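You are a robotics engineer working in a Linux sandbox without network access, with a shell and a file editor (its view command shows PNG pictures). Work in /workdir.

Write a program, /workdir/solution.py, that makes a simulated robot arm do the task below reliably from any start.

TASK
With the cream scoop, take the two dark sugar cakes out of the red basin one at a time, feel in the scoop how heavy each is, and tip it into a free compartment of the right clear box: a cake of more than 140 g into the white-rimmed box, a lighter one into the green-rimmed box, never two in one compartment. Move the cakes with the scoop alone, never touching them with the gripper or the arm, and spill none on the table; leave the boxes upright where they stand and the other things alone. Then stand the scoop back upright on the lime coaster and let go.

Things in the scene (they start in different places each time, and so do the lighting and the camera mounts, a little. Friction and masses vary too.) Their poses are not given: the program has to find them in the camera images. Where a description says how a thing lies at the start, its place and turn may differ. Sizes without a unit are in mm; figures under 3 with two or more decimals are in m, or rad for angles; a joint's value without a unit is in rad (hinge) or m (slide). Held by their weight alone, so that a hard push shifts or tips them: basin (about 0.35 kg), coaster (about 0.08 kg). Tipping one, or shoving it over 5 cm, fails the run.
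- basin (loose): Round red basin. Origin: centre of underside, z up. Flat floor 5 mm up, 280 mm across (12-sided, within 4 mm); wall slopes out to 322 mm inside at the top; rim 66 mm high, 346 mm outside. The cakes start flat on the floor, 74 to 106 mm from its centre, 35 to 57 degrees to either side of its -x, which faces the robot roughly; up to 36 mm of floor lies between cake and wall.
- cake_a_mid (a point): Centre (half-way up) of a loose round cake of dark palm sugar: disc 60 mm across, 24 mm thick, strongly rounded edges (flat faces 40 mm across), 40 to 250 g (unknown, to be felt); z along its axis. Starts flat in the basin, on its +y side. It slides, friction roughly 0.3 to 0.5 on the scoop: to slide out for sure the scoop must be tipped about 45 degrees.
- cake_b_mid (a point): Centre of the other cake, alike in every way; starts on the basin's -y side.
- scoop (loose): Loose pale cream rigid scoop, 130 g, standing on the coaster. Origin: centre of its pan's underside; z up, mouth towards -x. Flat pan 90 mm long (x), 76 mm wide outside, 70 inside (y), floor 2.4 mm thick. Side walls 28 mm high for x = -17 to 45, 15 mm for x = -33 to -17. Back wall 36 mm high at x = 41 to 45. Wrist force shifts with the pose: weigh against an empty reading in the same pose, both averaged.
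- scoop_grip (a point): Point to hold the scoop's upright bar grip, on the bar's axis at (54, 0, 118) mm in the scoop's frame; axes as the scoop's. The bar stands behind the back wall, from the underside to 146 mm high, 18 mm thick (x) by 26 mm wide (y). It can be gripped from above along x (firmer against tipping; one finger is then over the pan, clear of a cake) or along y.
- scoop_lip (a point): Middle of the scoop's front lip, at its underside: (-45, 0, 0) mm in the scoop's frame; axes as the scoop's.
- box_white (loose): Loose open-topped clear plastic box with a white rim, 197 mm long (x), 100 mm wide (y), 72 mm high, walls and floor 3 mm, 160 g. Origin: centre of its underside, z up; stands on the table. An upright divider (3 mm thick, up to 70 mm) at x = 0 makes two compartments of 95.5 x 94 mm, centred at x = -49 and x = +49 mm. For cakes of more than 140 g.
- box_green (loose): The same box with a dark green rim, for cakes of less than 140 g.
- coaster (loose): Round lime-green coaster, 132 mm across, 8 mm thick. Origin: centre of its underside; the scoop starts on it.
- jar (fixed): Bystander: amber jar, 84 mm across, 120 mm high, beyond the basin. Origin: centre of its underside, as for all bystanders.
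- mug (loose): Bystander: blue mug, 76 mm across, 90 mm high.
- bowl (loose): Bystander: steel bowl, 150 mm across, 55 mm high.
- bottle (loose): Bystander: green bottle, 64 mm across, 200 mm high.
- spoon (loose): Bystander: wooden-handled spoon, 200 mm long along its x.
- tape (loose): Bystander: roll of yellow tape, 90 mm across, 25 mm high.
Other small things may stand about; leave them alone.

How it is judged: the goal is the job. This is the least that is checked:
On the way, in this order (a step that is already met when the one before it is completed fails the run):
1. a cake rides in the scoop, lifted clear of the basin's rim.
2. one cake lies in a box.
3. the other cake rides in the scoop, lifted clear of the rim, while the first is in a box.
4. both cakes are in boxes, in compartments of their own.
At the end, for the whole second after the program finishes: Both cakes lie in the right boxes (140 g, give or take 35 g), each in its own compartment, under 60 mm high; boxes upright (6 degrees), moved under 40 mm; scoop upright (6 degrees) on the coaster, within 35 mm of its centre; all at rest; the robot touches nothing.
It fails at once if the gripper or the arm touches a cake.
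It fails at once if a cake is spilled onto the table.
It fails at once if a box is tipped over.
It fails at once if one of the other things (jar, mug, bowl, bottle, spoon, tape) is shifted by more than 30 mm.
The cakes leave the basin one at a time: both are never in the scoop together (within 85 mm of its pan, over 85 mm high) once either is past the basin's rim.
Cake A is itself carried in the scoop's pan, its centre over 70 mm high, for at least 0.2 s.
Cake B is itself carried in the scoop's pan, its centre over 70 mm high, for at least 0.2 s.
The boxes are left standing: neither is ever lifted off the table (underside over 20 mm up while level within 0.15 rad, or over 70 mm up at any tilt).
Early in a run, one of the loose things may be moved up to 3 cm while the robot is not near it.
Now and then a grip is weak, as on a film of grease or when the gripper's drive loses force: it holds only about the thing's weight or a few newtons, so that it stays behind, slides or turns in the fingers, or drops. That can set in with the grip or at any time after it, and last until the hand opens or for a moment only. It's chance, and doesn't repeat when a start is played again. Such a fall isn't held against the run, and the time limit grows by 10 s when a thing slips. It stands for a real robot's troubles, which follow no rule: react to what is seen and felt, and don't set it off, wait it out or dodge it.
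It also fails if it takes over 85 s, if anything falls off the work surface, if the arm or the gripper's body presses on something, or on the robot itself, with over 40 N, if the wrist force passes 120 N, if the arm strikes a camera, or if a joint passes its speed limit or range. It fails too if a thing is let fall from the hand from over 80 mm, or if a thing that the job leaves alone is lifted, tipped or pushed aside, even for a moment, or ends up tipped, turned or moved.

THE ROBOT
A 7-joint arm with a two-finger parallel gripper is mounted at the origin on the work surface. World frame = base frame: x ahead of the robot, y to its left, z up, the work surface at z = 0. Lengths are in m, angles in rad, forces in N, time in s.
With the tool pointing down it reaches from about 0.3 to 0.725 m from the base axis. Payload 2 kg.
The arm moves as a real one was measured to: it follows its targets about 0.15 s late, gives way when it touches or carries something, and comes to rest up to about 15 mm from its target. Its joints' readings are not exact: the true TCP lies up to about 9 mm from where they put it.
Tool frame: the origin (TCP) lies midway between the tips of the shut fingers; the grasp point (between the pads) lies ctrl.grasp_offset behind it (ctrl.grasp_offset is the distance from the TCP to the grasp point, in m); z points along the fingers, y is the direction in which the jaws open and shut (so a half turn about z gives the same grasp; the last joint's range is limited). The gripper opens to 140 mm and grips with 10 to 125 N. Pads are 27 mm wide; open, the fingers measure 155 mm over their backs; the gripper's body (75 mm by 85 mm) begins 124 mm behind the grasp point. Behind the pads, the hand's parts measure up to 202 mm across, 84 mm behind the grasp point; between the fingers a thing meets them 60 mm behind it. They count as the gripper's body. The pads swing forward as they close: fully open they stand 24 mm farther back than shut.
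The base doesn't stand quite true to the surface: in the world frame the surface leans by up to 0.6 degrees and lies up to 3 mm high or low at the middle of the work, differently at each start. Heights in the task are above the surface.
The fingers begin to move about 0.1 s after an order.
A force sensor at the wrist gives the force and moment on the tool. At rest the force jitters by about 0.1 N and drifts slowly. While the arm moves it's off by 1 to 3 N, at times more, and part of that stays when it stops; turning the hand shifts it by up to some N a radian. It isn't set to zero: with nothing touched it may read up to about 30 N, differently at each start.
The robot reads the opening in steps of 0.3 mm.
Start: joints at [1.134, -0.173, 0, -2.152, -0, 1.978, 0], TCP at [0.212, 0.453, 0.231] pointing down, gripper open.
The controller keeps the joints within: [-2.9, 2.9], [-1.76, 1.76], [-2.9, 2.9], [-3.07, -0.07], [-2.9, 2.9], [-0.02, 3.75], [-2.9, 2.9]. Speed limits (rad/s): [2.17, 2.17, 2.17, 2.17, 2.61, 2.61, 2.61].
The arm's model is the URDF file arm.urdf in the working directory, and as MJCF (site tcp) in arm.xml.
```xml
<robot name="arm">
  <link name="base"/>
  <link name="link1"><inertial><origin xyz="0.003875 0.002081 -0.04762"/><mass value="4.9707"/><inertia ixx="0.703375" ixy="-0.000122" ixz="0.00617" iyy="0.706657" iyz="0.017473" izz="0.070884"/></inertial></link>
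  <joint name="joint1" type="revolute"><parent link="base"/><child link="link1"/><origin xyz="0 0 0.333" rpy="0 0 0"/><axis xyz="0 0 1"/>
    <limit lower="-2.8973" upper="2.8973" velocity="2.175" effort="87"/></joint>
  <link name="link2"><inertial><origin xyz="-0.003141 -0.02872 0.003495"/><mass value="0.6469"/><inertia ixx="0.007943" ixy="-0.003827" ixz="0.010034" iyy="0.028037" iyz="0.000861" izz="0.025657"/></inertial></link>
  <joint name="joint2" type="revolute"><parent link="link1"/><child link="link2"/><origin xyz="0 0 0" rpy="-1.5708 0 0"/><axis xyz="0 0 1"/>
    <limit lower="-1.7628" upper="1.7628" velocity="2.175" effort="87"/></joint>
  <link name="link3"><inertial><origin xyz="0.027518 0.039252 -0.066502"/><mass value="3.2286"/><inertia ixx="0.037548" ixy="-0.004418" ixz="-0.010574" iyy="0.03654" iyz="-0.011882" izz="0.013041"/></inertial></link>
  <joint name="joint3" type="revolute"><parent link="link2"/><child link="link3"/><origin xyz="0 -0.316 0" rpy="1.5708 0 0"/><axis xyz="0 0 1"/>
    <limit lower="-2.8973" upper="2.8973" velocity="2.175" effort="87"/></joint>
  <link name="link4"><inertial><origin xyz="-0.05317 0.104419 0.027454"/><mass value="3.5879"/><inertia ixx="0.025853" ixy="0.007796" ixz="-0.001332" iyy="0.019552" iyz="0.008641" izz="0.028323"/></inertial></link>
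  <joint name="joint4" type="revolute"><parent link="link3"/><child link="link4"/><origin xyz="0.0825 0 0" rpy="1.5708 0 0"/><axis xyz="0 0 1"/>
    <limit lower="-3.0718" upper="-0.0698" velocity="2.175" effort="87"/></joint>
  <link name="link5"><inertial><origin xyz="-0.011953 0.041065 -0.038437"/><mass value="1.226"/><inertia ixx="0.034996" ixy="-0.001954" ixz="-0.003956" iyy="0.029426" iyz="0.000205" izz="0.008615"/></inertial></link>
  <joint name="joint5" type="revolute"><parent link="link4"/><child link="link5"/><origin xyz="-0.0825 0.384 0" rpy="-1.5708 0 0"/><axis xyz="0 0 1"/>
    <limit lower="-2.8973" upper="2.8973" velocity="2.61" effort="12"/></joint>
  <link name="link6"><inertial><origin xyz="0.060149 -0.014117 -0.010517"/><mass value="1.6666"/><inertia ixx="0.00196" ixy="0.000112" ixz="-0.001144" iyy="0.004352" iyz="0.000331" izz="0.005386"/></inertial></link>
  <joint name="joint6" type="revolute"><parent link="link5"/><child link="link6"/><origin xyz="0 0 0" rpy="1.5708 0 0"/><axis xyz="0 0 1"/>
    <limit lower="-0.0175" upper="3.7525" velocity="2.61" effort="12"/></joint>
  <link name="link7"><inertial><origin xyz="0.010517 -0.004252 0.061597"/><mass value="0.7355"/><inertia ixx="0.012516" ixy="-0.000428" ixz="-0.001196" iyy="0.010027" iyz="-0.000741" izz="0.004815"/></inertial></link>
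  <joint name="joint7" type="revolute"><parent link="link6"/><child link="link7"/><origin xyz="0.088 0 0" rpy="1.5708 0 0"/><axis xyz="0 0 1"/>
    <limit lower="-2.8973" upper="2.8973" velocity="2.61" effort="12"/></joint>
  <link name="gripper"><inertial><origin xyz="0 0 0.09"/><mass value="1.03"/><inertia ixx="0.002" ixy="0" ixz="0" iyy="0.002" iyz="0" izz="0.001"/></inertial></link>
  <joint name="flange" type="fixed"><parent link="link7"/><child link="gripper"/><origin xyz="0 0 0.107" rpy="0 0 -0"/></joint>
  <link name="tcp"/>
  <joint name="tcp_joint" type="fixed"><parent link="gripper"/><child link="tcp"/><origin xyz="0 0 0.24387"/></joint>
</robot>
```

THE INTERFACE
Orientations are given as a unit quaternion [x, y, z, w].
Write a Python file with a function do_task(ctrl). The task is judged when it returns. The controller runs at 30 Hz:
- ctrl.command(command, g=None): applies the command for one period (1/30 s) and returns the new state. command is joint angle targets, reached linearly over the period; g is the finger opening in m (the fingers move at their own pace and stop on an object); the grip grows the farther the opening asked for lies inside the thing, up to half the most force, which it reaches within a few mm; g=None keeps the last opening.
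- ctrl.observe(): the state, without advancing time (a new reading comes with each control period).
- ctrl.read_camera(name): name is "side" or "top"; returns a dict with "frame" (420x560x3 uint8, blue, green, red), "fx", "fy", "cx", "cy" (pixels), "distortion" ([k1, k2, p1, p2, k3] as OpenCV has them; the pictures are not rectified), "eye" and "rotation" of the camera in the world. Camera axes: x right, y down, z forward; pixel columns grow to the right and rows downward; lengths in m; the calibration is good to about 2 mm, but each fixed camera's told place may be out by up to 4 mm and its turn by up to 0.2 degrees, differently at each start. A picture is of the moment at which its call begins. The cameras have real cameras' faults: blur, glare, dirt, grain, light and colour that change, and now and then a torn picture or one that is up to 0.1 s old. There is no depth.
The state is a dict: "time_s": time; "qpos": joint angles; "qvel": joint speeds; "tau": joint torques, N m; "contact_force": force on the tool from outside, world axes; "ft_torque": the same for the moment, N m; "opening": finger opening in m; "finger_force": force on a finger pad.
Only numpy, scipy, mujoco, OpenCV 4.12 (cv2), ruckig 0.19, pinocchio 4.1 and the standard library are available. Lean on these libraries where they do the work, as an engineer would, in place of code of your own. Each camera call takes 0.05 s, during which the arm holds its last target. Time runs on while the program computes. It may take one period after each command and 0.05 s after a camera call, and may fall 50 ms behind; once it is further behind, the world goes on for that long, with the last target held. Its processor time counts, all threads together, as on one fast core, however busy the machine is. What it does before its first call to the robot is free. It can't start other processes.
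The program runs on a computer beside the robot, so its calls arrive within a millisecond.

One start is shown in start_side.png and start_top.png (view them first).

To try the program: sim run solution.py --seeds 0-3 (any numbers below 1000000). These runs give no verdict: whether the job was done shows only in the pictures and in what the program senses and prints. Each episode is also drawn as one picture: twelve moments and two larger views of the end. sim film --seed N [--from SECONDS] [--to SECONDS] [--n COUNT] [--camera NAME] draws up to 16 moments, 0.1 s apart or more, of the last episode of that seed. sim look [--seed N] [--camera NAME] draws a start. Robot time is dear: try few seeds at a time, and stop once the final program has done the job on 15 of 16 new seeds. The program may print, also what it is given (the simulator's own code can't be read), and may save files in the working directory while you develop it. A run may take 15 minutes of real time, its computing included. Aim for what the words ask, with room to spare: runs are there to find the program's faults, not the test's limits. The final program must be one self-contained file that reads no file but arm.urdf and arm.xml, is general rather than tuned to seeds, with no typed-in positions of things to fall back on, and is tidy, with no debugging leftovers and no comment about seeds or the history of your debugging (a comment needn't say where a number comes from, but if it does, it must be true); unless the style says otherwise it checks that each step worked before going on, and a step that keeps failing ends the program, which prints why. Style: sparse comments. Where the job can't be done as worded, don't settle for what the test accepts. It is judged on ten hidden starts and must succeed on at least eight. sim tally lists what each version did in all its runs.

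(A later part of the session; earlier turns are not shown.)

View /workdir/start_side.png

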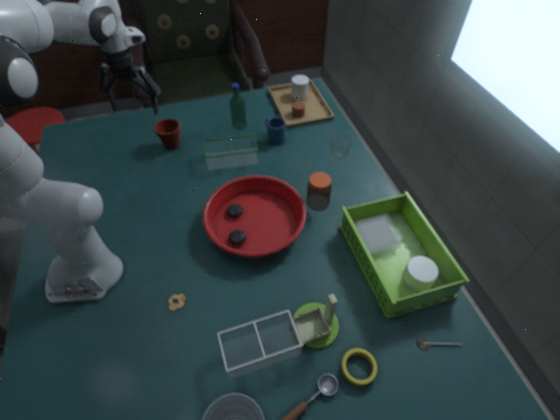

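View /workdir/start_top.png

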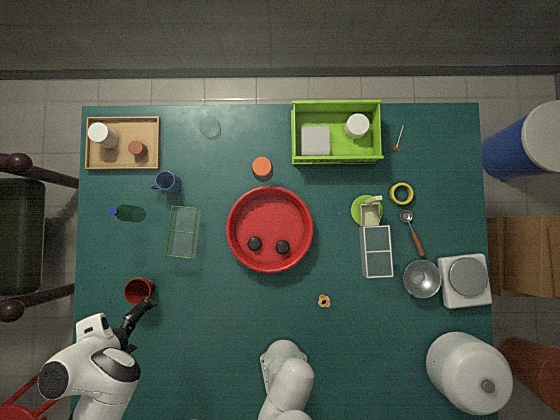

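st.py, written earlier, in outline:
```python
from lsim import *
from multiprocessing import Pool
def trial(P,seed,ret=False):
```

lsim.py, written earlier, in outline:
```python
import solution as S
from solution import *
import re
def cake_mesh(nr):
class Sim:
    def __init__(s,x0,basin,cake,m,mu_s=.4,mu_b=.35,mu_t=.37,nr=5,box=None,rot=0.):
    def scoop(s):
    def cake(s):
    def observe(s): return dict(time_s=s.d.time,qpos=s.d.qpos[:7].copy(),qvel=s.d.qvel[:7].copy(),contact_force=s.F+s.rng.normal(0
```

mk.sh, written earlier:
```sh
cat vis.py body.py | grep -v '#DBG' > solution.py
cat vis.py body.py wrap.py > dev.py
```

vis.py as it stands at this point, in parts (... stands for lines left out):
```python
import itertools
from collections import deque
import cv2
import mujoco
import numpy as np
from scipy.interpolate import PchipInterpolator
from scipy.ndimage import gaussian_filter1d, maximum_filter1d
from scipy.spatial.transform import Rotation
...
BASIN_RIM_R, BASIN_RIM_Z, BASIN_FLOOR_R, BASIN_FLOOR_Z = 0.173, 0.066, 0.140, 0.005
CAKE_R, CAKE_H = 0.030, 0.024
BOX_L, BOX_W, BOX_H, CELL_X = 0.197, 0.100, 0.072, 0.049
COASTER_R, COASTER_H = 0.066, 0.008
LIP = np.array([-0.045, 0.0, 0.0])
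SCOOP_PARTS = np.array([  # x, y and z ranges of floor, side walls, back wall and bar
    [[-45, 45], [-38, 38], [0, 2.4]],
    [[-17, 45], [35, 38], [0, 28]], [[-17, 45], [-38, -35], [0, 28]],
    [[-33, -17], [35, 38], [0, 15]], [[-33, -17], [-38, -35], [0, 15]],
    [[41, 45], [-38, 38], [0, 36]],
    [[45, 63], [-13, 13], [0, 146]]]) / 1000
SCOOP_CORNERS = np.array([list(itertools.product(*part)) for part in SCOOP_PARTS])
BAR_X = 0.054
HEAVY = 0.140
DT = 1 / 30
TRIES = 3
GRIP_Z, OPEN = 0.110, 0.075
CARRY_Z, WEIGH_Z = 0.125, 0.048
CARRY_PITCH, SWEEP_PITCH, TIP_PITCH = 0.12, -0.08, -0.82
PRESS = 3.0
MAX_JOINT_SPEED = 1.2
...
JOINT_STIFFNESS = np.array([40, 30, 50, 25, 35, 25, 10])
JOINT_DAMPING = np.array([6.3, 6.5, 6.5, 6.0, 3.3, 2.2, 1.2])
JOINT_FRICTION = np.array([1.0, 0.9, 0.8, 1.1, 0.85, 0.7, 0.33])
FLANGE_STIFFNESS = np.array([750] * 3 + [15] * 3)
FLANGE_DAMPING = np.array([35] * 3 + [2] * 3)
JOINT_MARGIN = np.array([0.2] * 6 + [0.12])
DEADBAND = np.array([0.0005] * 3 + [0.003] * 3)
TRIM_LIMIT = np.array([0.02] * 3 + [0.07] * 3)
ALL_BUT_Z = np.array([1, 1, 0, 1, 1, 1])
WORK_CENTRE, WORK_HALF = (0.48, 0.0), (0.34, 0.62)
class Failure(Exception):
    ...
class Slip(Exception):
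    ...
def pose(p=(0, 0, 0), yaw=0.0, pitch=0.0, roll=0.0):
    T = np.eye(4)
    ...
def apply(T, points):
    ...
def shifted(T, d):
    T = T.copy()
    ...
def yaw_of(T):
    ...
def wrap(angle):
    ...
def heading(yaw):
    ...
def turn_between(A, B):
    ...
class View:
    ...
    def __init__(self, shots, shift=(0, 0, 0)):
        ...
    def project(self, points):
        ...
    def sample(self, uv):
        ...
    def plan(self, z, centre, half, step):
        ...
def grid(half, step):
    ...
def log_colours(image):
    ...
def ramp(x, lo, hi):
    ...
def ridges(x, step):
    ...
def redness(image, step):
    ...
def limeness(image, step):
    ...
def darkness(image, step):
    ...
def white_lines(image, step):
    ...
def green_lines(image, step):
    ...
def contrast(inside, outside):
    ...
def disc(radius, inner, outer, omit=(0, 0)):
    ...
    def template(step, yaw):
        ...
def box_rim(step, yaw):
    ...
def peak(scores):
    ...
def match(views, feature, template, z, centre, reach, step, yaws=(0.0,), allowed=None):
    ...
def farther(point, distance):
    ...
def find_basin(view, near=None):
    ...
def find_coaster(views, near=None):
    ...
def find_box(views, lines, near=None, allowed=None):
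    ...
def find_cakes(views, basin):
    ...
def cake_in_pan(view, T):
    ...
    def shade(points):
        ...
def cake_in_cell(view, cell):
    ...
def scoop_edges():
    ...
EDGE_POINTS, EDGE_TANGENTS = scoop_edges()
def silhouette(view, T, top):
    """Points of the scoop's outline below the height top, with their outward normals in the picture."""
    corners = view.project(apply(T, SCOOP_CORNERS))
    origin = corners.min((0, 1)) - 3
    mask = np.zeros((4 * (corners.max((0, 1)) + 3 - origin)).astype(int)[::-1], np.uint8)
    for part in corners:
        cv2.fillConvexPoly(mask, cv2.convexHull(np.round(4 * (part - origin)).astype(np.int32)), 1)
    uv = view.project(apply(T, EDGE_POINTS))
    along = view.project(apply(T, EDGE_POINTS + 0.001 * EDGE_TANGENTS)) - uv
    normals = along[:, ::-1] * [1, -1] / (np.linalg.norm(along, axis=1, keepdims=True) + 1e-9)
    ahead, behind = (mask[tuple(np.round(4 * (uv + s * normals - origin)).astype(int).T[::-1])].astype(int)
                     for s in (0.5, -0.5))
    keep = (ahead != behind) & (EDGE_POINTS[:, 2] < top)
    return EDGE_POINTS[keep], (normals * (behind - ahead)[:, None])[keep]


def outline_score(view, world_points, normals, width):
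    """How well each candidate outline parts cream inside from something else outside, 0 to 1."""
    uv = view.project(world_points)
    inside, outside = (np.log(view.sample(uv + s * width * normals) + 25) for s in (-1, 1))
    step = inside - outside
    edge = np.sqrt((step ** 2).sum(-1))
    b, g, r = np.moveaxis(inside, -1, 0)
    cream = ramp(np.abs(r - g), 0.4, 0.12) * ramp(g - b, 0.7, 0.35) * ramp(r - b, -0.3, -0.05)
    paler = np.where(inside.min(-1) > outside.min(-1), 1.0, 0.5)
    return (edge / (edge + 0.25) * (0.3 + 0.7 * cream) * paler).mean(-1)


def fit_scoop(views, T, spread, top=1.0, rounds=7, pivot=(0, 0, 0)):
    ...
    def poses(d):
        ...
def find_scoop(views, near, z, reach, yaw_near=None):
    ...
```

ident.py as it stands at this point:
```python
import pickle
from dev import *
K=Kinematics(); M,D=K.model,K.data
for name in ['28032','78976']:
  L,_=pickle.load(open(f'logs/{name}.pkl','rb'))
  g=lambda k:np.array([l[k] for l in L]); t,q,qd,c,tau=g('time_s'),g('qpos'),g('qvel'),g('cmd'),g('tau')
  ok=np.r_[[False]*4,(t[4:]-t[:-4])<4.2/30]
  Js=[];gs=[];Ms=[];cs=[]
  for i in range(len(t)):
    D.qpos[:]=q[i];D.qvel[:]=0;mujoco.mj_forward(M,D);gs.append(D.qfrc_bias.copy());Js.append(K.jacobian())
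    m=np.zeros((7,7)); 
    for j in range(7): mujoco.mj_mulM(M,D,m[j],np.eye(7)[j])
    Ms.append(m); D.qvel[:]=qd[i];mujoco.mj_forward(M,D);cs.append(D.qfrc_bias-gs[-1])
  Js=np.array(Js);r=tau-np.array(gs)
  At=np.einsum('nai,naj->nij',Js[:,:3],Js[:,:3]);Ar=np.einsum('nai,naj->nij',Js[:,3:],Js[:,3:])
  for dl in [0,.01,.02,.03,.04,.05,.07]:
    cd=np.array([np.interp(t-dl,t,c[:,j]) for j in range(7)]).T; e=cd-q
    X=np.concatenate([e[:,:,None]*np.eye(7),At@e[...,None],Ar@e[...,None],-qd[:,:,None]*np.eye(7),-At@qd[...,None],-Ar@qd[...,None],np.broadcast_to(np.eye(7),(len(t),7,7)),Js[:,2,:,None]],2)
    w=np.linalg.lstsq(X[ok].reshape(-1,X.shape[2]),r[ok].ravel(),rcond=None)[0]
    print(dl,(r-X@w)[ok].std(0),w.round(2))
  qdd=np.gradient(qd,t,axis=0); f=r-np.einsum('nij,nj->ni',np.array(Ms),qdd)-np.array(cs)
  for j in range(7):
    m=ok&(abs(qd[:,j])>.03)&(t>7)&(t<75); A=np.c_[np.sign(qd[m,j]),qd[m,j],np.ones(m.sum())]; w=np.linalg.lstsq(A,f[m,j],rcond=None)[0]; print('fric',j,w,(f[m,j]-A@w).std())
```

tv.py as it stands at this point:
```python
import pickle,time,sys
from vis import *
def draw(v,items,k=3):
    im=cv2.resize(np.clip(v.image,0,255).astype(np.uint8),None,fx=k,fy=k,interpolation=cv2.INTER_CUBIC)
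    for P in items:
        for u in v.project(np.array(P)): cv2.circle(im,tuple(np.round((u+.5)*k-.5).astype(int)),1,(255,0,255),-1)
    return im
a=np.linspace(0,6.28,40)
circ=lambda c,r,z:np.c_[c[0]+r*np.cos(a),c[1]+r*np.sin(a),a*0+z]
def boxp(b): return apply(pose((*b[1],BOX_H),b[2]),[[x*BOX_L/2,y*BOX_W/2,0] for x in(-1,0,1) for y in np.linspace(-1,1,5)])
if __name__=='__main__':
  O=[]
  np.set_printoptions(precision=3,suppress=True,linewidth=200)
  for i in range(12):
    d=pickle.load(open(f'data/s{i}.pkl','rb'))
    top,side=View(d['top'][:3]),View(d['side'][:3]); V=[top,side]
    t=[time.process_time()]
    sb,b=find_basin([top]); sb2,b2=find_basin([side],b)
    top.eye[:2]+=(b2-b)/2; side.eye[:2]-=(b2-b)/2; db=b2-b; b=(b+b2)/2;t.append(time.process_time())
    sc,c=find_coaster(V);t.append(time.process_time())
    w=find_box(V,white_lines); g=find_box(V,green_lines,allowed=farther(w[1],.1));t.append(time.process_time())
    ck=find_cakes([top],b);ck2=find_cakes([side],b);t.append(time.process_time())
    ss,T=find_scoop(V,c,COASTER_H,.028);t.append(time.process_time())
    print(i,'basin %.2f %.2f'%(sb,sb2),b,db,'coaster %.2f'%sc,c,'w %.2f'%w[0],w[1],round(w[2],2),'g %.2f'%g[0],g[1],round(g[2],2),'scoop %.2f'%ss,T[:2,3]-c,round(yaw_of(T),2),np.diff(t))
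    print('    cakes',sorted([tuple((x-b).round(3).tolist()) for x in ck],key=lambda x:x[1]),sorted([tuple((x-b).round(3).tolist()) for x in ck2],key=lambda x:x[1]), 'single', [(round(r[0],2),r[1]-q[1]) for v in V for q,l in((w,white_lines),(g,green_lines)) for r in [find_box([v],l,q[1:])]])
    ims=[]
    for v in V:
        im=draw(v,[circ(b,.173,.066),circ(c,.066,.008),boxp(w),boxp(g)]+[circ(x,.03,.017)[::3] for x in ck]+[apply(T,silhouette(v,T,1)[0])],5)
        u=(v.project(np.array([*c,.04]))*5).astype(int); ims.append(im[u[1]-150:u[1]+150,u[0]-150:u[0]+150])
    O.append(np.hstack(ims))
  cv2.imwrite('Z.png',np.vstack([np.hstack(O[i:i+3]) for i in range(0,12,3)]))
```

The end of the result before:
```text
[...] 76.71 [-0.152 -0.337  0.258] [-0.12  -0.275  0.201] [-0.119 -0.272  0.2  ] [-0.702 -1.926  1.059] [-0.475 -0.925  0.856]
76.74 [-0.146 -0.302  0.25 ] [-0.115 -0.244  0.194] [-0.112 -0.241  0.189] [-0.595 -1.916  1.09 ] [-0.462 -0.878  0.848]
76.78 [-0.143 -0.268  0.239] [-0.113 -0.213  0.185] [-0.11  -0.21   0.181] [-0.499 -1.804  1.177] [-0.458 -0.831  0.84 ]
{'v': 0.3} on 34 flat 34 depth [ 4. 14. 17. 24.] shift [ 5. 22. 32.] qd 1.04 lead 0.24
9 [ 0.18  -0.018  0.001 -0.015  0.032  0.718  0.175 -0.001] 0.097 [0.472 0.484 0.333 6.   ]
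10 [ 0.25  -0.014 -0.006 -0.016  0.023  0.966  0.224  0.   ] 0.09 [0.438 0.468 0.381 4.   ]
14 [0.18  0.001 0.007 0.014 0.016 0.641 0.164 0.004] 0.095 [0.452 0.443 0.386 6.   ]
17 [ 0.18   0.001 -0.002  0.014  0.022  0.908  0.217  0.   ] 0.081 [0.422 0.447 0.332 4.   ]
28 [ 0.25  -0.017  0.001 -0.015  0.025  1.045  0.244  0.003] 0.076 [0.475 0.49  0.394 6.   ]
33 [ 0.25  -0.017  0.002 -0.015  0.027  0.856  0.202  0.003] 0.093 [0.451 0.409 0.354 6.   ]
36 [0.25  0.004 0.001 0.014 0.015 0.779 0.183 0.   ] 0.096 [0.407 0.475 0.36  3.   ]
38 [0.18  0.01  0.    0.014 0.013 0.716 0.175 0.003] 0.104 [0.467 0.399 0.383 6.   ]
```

```bash
cd /workdir; cat > st2.py <<'E'
from st import *
for P in [dict(v=.08,press=1.5),dict(v=.15,press=1.5),dict(v=.25,press=1.5),dict(v=.35,press=1.5),dict(v=.25,press=1.5,pitch=-.04),dict(v=.25,press=1.5,pitch=-.16),dict(v=.25,press=1.5,end=.145),dict(v=.25,press=3,end=.145),dict(v=.25,press=8,end=.145),dict(v=.35,press=1.5,end=.145),dict(v=.3,press=1.5,end=.145,gap=.008),dict(v=.25,press=1.5,end=.145,lat=.006)]: run(P,60)
E
python st2.py
python - <<'E'
s=open('vis.py').read()
s=s.replace('''    keep = (ahead != behind) & (EDGE_POINTS[:, 2] < top)
    return EDGE_POINTS[keep], (normals * (behind - ahead)[:, None])[keep]
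''','''    outward = behind - ahead
    # The near wall's outside mirrors its surroundings, so its top edge counts as outline too.
    eye = apply(np.linalg.inv(T), view.eye)
    x, y, z = EDGE_POINTS.T
    crease = ((outward == 0) & np.isclose(y, np.sign(eye[1]) * 0.038) & (EDGE_TANGENTS[:, 0] != 0)
              & (z > 0.01) & (z < 0.03) & (abs(eye[1]) > 0.3 * abs(eye[2])))
    down = view.project(apply(T, EDGE_POINTS - (0, 0, 0.001))) - uv
    outward = np.where(crease, np.sign((down * normals).sum(1)), outward)
    keep = (outward != 0) & (z < top)
    return EDGE_POINTS[keep], (normals * outward[:, None])[keep]
''')
open('vis.py','w').write(s)
E
sh mk.sh; cat > tf.py <<'E'
import sys,pickle
from dev import *; from tv import draw
K=Kinematics(); G=np.eye(4); G[:3,:3]=[[0,1,0],[1,0,0],[0,0,-1]]; G[:3,3]=(BAR_X,0,GRIP_Z-.0188)
O=[]
for name,times in eval(sys.argv[1]).items():
  L,P=pickle.load(open(f'logs/{name}.pkl','rb'))
  for i in range(6,len(P),3):
    n,s,r=P[i]
    if n!='side' or not any(abs(s['time_s']-t)<.1 for t in times): continue
    v=View([p[2] for p in P[i:i+3]]); S=K.forward(s['qpos'])@np.linalg.inv(G)
    sc,T=fit_scoop([v],S,[.009,.009,.002,.03,.012,.02],top=.08,pivot=(0,0,.02))
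    print(name,round(s['time_s'],1),round(sc,2),(S[:3,:3].T@(apply(T,LIP)-apply(S,LIP))*1000).round(1),Rotation.from_matrix(S[:3,:3].T@T[:3,:3]).as_rotvec())
    im=draw(v,[apply(T,silhouette(v,T,.08)[0])],6); u=(v.project(apply(T,[0,0,.03]))*6).astype(int); O.append(im[u[1]-150:u[1]+150,u[0]-150:u[0]+150])
O+=[O[0]*0]*5
cv2.imwrite('Z.png',np.vstack([np.hstack(O[i:i+6]) for i in range(0,len(O)-5,6)]))
E
python tf.py "{28032:[10.3,16.4,21,27.9,32.4,35.1,41.4,46,53.2,64.6,68.8,75.6,80.2,81.7],78976:[9.3,15.4,20.3,24]}"
```

View /workdir/Z.png

```text
{'v': 0.08, 'press': 1.5} on 44 flat 44 depth [11. 17. 18. 24.] shift [ 2. 46. 49.] qd 0.8 lead 0.2
{'v': 0.15, 'press': 1.5} on 46 flat 46 depth [ 7. 17. 18. 23.] shift [ 3. 44. 48.] qd 0.79 lead 0.2
{'v': 0.25, 'press': 1.5} on 52 flat 52 depth [ 4. 12. 17. 23.] shift [ 3. 17. 43.] qd 0.89 lead 0.21
{'v': 0.35, 'press': 1.5} on 50 flat 50 depth [ 4. 13. 17. 23.] shift [ 3. 21. 44.] qd 1.2 lead 0.27
{'v': 0.25, 'press': 1.5, 'pitch': -0.04} on 52 flat 52 depth [ 4. 14. 17. 23.] shift [ 3. 18. 46.] qd 0.9 lead 0.21
{'v': 0.25, 'press': 1.5, 'pitch': -0.16} on 56 flat 56 depth [ 4. 11. 18. 23.] shift [ 3. 16. 34.] qd 1.0 lead 0.23
{'v': 0.25, 'press': 1.5, 'end': 0.145} on 55 flat 55 depth [ 7. 18. 20. 26.] shift [ 9. 17. 46.] qd 0.87 lead 0.2
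{'v': 0.25, 'press': 3, 'end': 0.145} on 54 flat 54 depth [ 5. 18. 20. 26.] shift [10. 28. 57.] qd 0.86 lead 0.21
{'v': 0.25, 'press': 8, 'end': 0.145} on 54 flat 54 depth [ 3. 17. 19. 26.] shift [14. 33. 64.] qd 0.86 lead 0.21
{'v': 0.35, 'press': 1.5, 'end': 0.145} on 56 flat 56 depth [ 6. 18. 19. 27.] shift [ 9. 20. 38.] qd 1.18 lead 0.27
{'v': 0.3, 'press': 1.5, 'end': 0.145, 'gap': 0.008} on 55 flat 55 depth [10. 17. 19. 26.] shift [ 9. 17. 56.] qd 1.03 lead 0.23
{'v': 0.25, 'press': 1.5, 'end': 0.145, 'lat': 0.006} on 54 flat 54 depth [ 3. 17. 19. 26.] shift [10. 24. 45.] qd 0.86 lead 0.2
28032 10.3 0.75 [  1.1 -10.3   0.2] [ 0.001 -0.001 -0.004]
28032 16.4 0.69 [-1.2 -9.7 -0.1] [ 0.011  0.001 -0.006]
28032 21.0 0.72 [  1.7 -10.4   0.4] [-0.005  0.001  0.001]
28032 27.9 0.48 [ -8.3 -12.1  -1.7] [ 0.017 -0.001  0.001]
28032 32.4 0.59 [ -8.9 -12.2  -1.2] [ 0.022 -0.002  0.006]
28032 35.1 0.49 [ -6.3 -12.1  -1.2] [-0.002  0.001 -0.   ]
28032 41.4 0.44 [-9.6 -3.4  0.6] [-0.023 -0.008  0.015]
28032 46.0 0.47 [ -5.9 -11.7  -1. ] [-0.    -0.001 -0.001]
28032 53.2 0.45 [-11.3  -4.2   0.4] [-0.022 -0.011  0.016]
28032 64.6 0.46 [-11.   -3.9   0.4] [-0.019 -0.009  0.014]
28032 68.8 0.42 [-6.9  1.2 -1. ] [-0.005 -0.004  0.012]
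28032 75.6 0.35 [ -0.2 -11.2  -0.6] [ 0.003 -0.001  0.007]
28032 80.2 0.48 [ -1.7 -10.5  -0.6] [-0.002  0.     0.015]
28032 81.7 0.56 [ -0.3 -10.8  -0.6] [ 0.002  0.002 -0.002]
78976 9.3 0.48 [5.2 0.1 0.6] [ 0.024 -0.002  0.   ]
78976 15.4 0.43 [ 8.1  3.1 -0.6] [ 0.003 -0.002  0.017]
78976 20.3 0.44 [ 7.3 -1.   1. ] [ 0.012 -0.003  0.013]
78976 24.0 0.48 [-22.9  -4.3  -1.8] [-0.006 -0.002  0.022]
```

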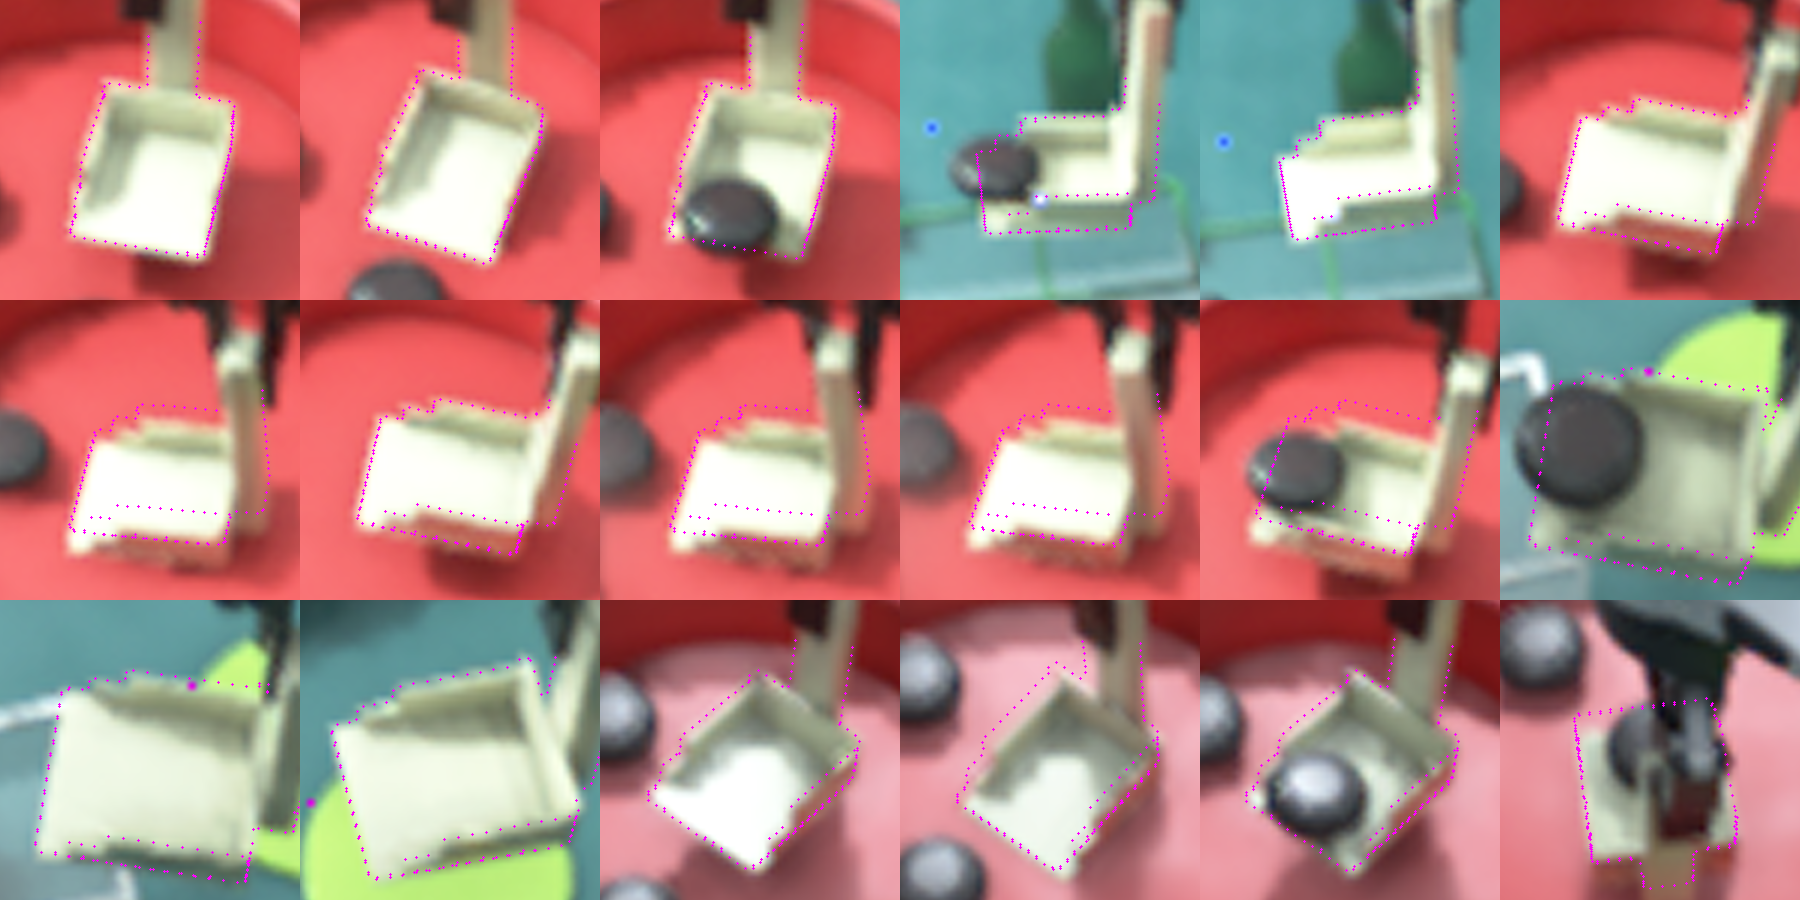

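```bash
cd /workdir; python - <<'E'
s=open('vis.py').read()
a=s.index("    # The near wall's outside"); b=s.index("    keep = (outward")
s=s[:a]+'''    # The near wall's outside mirrors its surroundings, so its top edge stands in for its foot.
    eye = apply(np.linalg.inv(T), view.eye)
    x, y, z = EDGE_POINTS.T
    if abs(eye[1]) > 0.15 * abs(eye[2]):
        near_wall = np.isclose(y, np.sign(eye[1]) * 0.038) & (x > -0.033)
        down = view.project(apply(T, EDGE_POINTS - (0, 0, 0.001))) - uv
        crease = (EDGE_TANGENTS[:, 0] != 0) & (z > 0.01)
        outward = np.where(near_wall, crease * np.sign((down * normals).sum(1)), outward)
'''+s[b:]
s=s.replace('''    inside, outside = (np.log(view.sample(uv + s * width * normals) + 25) for s in (-1, 1))
    step = inside - outside
    edge = np.sqrt((step ** 2).sum(-1))
    b, g, r = np.moveaxis(inside, -1, 0)
''','''    deep, inside, outside = (np.log(view.sample(uv + s * normals) + 60) for s in (-width - 1, -width, width))
    edge = np.linalg.norm(inside - outside, axis=-1)
    b, g, r = np.moveaxis(deep, -1, 0)
''').replace("ramp(np.abs(r - g), 0.4, 0.12) * ramp(g - b, 0.7, 0.35)","ramp(np.abs(r - g), 0.35, 0.12) * ramp(g - b, 0.55, 0.28)").replace("edge + 0.25","edge + 0.2")
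open('vis.py','w').write(s)
E
sh mk.sh; python tf.py "{28032:[10.3,16.4,21,27.9,32.4,35.1,41.4,46,53.2,64.6,68.8,75.6,80.2,81.7],78976:[9.3,15.4,20.3,24]}"; cp Z.png Z2.png; sed -i 's/find_basin(\[top\]); sb2,b2=find_basin(\[side\],b)/find_basin(top); sb2,b2=find_basin(side,b)/' tv.py; python tv.py | grep -o 'scoop.*'
```

View /workdir/Z2.png

View /workdir/Z.png

```text
28032 10.3 0.73 [ 0.6 -9.9  0.4] [ 0.013 -0.003 -0.002]
28032 16.4 0.67 [ -0.7 -10.2   0.2] [ 0.015 -0.    -0.003]
28032 21.0 0.7 [  1.9 -10.    0.5] [ 0.007 -0.001 -0.   ]
28032 27.9 0.52 [ -8.4 -12.6  -1.3] [0.021 0.    0.005]
28032 32.4 0.66 [ -8.9 -12.   -0.8] [0.032 0.001 0.009]
28032 35.1 0.6 [ -6.6 -12.2  -1.1] [ 0.014 -0.     0.001]
28032 41.4 0.56 [ -8.3 -13.2   0.1] [ 0.01  -0.     0.009]
28032 46.0 0.58 [ -6.7 -11.8  -1.4] [0.01  0.    0.005]
28032 53.2 0.56 [ -9.2 -14.4   0.1] [ 0.018 -0.002  0.009]
28032 64.6 0.55 [ -8.8 -13.7   0.1] [0.019 0.    0.007]
28032 68.8 0.45 [ -6.7 -13.3  -1.5] [ 0.02  -0.002  0.011]
28032 75.6 0.4 [ -0.3 -12.4   0.4] [0.017 0.004 0.009]
28032 80.2 0.57 [ -1.7 -11.4  -0.2] [ 0.006 -0.002  0.023]
28032 81.7 0.65 [ -0.3 -11.3   0.1] [0.016 0.003 0.   ]
78976 9.3 0.58 [ 5.2 -1.3  0.9] [ 0.02  -0.003  0.012]
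78976 15.4 0.47 [ 6.3 -3.5 -0.7] [ 0.001 -0.001  0.004]
78976 20.3 0.52 [ 6.9 -1.5  1.8] [ 0.025 -0.003  0.011]
78976 24.0 0.5 [-22.5  -4.5  -1.7] [-0.004 -0.002  0.022]
scoop 0.69 [-0.019  0.004] -0.12 [0.029 0.025 0.225 0.017 0.292]
scoop 0.65 [-0.012 -0.001] -0.06 [0.021 0.016 0.186 0.016 0.377]
scoop 0.61 [-0.014  0.001] 0.15 [0.023 0.02  0.172 0.012 0.253]
scoop 0.58 [-0.016  0.007] 0.1 [0.023 0.019 0.198 0.016 0.275]
scoop 0.65 [-0.018 -0.001] 0.18 [0.024 0.02  0.198 0.014 0.245]
scoop 0.64 [-0.011 -0.002] 0.08 [0.02  0.016 0.179 0.017 0.306]
scoop 0.64 [-0.014 -0.008] -0.28 [0.023 0.021 0.213 0.016 0.296]
scoop 0.59 [-0.017 -0.006] 0.31 [0.022 0.019 0.209 0.016 0.283]
scoop 0.64 [-0.018 -0.001] 0.02 [0.022 0.019 0.209 0.018 0.25 ]
scoop 0.56 [-0.013  0.   ] 0.54 [0.022 0.019 0.211 0.016 0.297]
scoop 0.69 [-0.015 -0.006] 0.05 [0.018 0.015 0.161 0.012 0.211]
scoop 0.61 [-0.015 -0.004] -0.52 [0.019 0.015 0.165 0.015 0.31 ]
```

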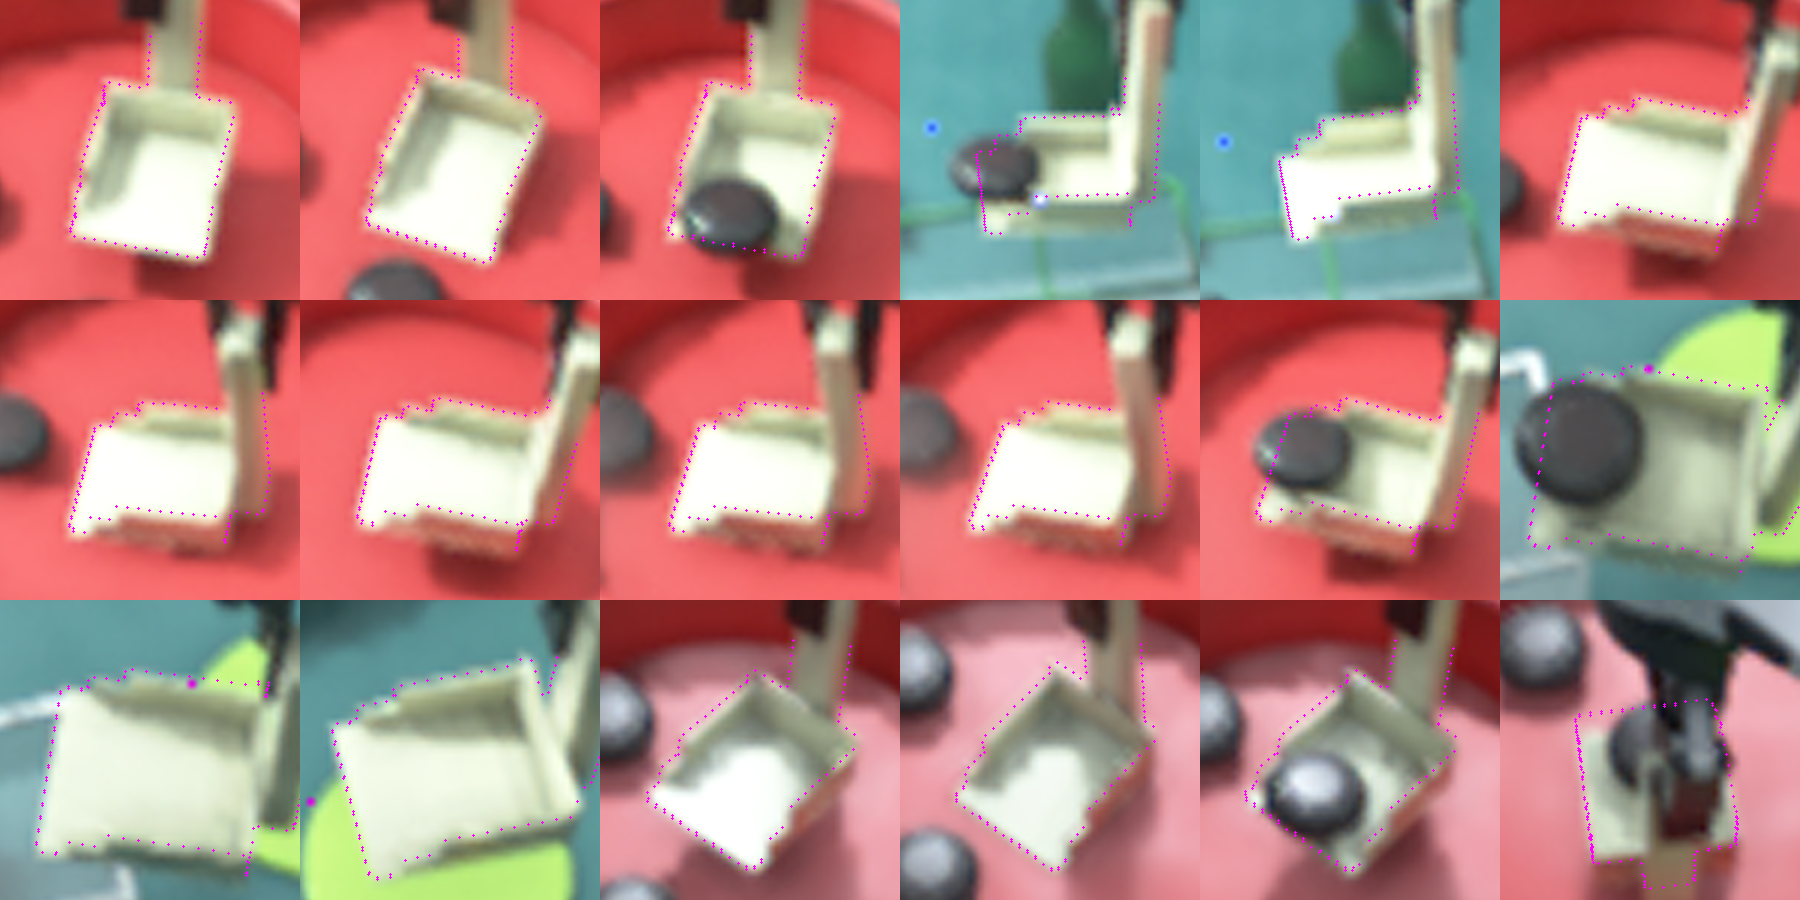

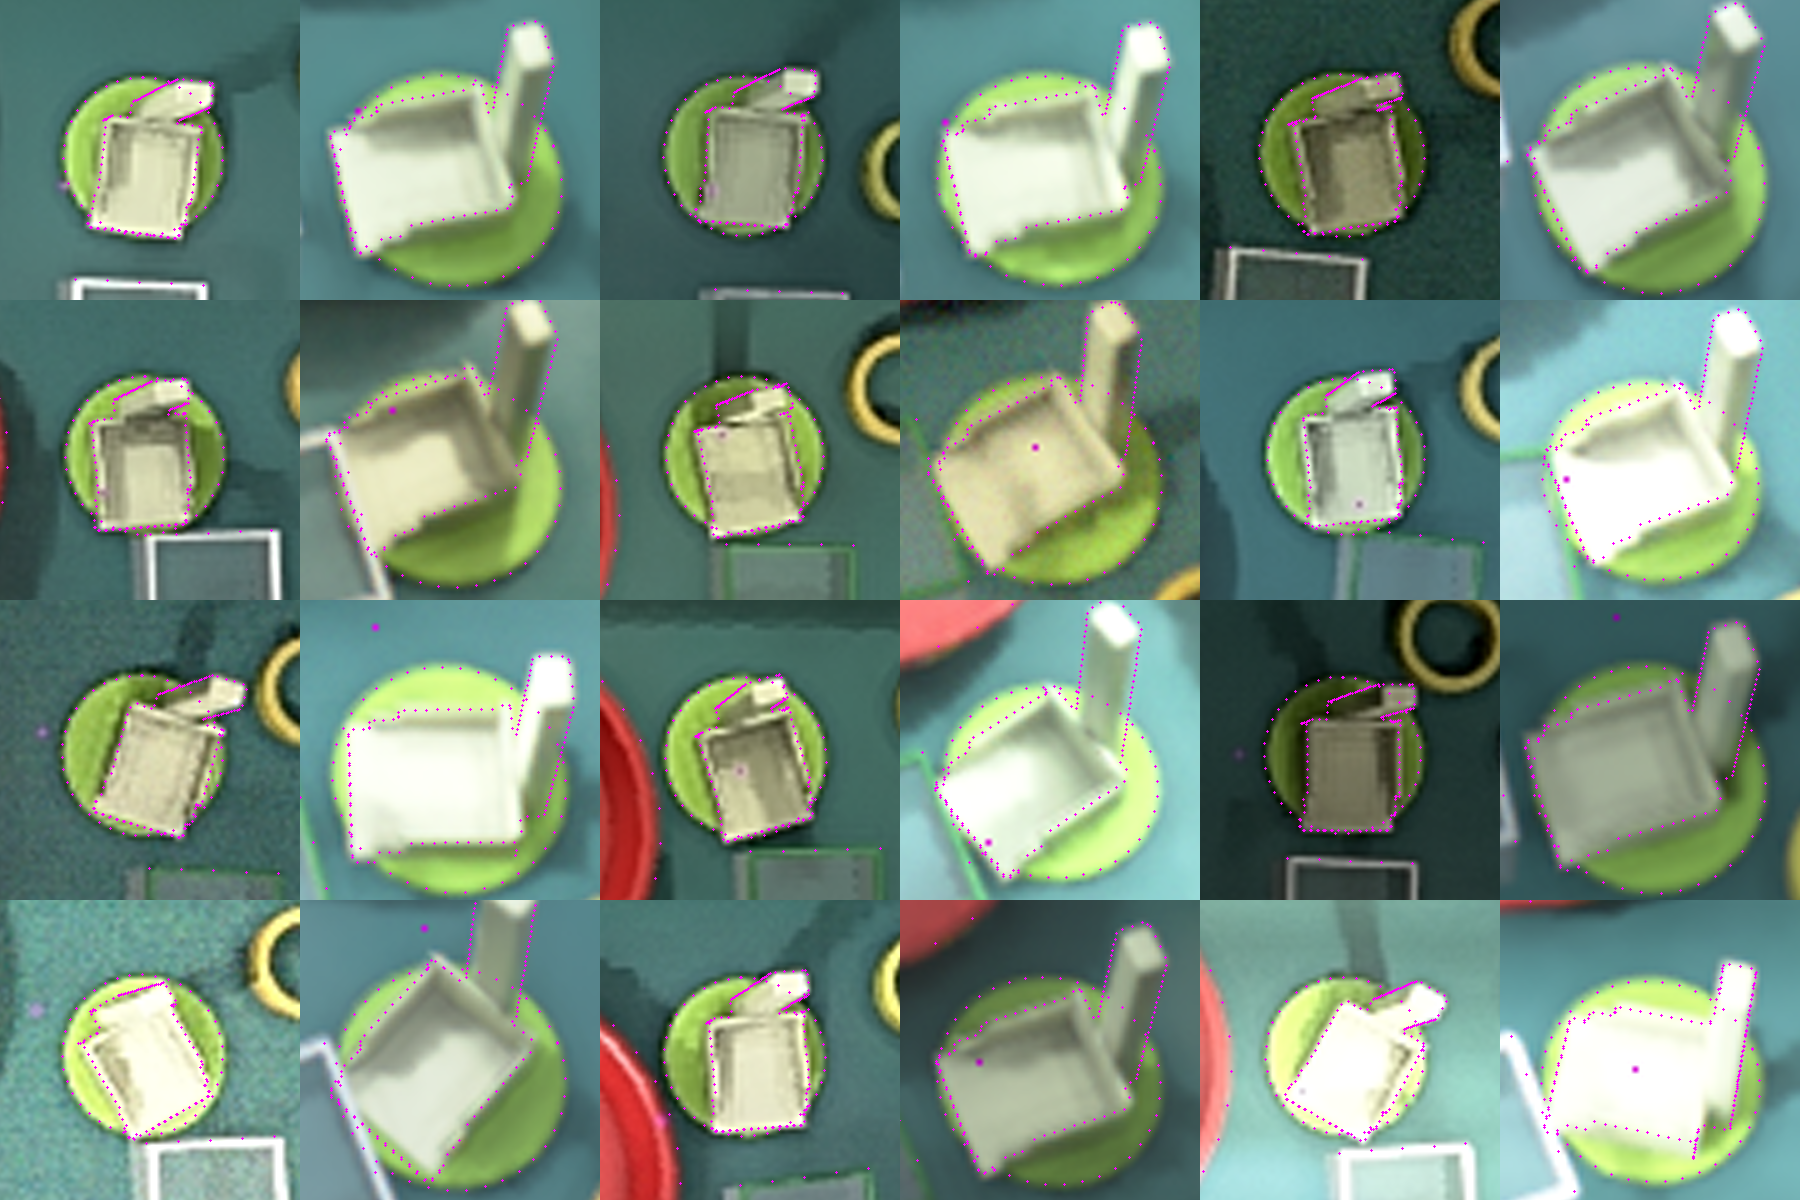

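```bash
cd /workdir; cat > tp.py <<'E'
from lsim import *
from multiprocessing import Pool
def trial(P,seed):
    r=np.random.default_rng(seed); left=seed%2
    box=np.array([.45,.36]) if left else np.array([.41,-.31]); cell=box+[-.049 if left else .049,0]; yaw=P.get('yaw',0 if left else -.5)
    lip=cell+P['off']*heading(yaw)+r.normal(0,.004,2); dz=r.normal(0,.002)
    X=lambda z,p,b=0:np.r_[lip+b*heading(yaw),z+dz,yaw,p]
    x0=X(.11,.05); m=r.choice([.05,.1,.18,.25])
    s=Sim(x0,(1.5,0),(1.5,0),m,r.uniform(.3,.5),nr=r.choice([4,6]),box=box)
    a=s.m.jnt_qposadr[s.m.body('cake').jntadr[0]]; T=s.scoop(); s.d.qpos[a:a+3]=apply(T,LIP+[min(P['depth']+r.normal(0,.003),.0555),r.uniform(-.004,.004),.0146]); s.d.qpos[a+3:a+7]=Rotation.from_matrix(T[:3,:3]).as_quat()[[3,0,1,2]]
    arm=Arm(s); arm.wait(.5); t0=s.d.time
    for legs in P['legs']: arm.move(*[(X(*l[1:]),l[0]) for l in legs],overlap=.5)
    t=s.d.time-t0; arm.wait(.5); arm.move((X(.13,-.4),1)); arm.wait(.5)
    c=s.d.body('cake'); B=s.d.body('box').xpos
    return abs(c.xmat[8]),c.xpos[2],abs(c.xpos[:2]-cell-(B[:2]-box)).max(),np.linalg.norm(B[:2]-box),t,max(l[-1] for l in s.log)
def run(P,n=32):
    with Pool(4) as p: R=np.array(p.starmap(trial,[(P,i) for i in range(n)]))
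    print(P,'in',((R[:,1]<.04)&(R[:,2]<.04)).sum(),'flat',(R[:,0]>.9).sum(),'lean',((R[:,0]>.5)&(R[:,0]<.9)).sum(),'boxshift %.3f t %.1f lead %.2f'%tuple(R[:,3:].max(0)),flush=True)
if __name__=='__main__':
  slow=[[(1,.09,-.2),(1.1,.081,-.45),(1.1,.081,-.82)]]
  fast=[[(.9,.083,-.22)],[(.6,.081,-.82)]]
  for d in(.018,.056):
    for l in(slow,fast):
      for off in(.015,.028,.04): run(dict(depth=d,off=off,legs=l))
E
time python tp.py
```

```text
{'depth': 0.018, 'off': 0.015, 'legs': [[(1, 0.09, -0.2), (1.1, 0.081, -0.45), (1.1, 0.081, -0.82)]]} in 32 flat 3 lean 0 boxshift 0.004 t 2.3 lead 0.32
{'depth': 0.018, 'off': 0.028, 'legs': [[(1, 0.09, -0.2), (1.1, 0.081, -0.45), (1.1, 0.081, -0.82)]]} in 32 flat 2 lean 19 boxshift 0.004 t 2.4 lead 0.36
{'depth': 0.018, 'off': 0.04, 'legs': [[(1, 0.09, -0.2), (1.1, 0.081, -0.45), (1.1, 0.081, -0.82)]]} in 32 flat 19 lean 13 boxshift 0.005 t 2.6 lead 0.39
{'depth': 0.018, 'off': 0.015, 'legs': [[(0.9, 0.083, -0.22)], [(0.6, 0.081, -0.82)]]} in 32 flat 1 lean 4 boxshift 0.004 t 2.4 lead 0.32
{'depth': 0.018, 'off': 0.028, 'legs': [[(0.9, 0.083, -0.22)], [(0.6, 0.081, -0.82)]]} in 32 flat 3 lean 20 boxshift 0.004 t 2.5 lead 0.36
{'depth': 0.018, 'off': 0.04, 'legs': [[(0.9, 0.083, -0.22)], [(0.6, 0.081, -0.82)]]} in 32 flat 15 lean 17 boxshift 0.005 t 2.7 lead 0.38
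{'depth': 0.056, 'off': 0.015, 'legs': [[(1, 0.09, -0.2), (1.1, 0.081, -0.45), (1.1, 0.081, -0.82)]]} in 32 flat 18 lean 0 boxshift 0.010 t 2.3 lead 0.32
{'depth': 0.056, 'off': 0.028, 'legs': [[(1, 0.09, -0.2), (1.1, 0.081, -0.45), (1.1, 0.081, -0.82)]]} in 32 flat 16 lean 2 boxshift 0.006 t 2.4 lead 0.36
{'depth': 0.056, 'off': 0.04, 'legs': [[(1, 0.09, -0.2), (1.1, 0.081, -0.45), (1.1, 0.081, -0.82)]]} in 32 flat 9 lean 8 boxshift 0.005 t 2.6 lead 0.39
{'depth': 0.056, 'off': 0.015, 'legs': [[(0.9, 0.083, -0.22)], [(0.6, 0.081, -0.82)]]} in 32 flat 23 lean 1 boxshift 0.012 t 2.4 lead 0.32
{'depth': 0.056, 'off': 0.028, 'legs': [[(0.9, 0.083, -0.22)], [(0.6, 0.081, -0.82)]]} in 32 flat 18 lean 4 boxshift 0.006 t 2.5 lead 0.36
{'depth': 0.056, 'off': 0.04, 'legs': [[(0.9, 0.083, -0.22)], [(0.6, 0.081, -0.82)]]} in 32 flat 8 lean 5 boxshift 0.005 t 2.7 lead 0.38

real	0m41.255s
user	2m29.986s
sys	0m0.788s
```

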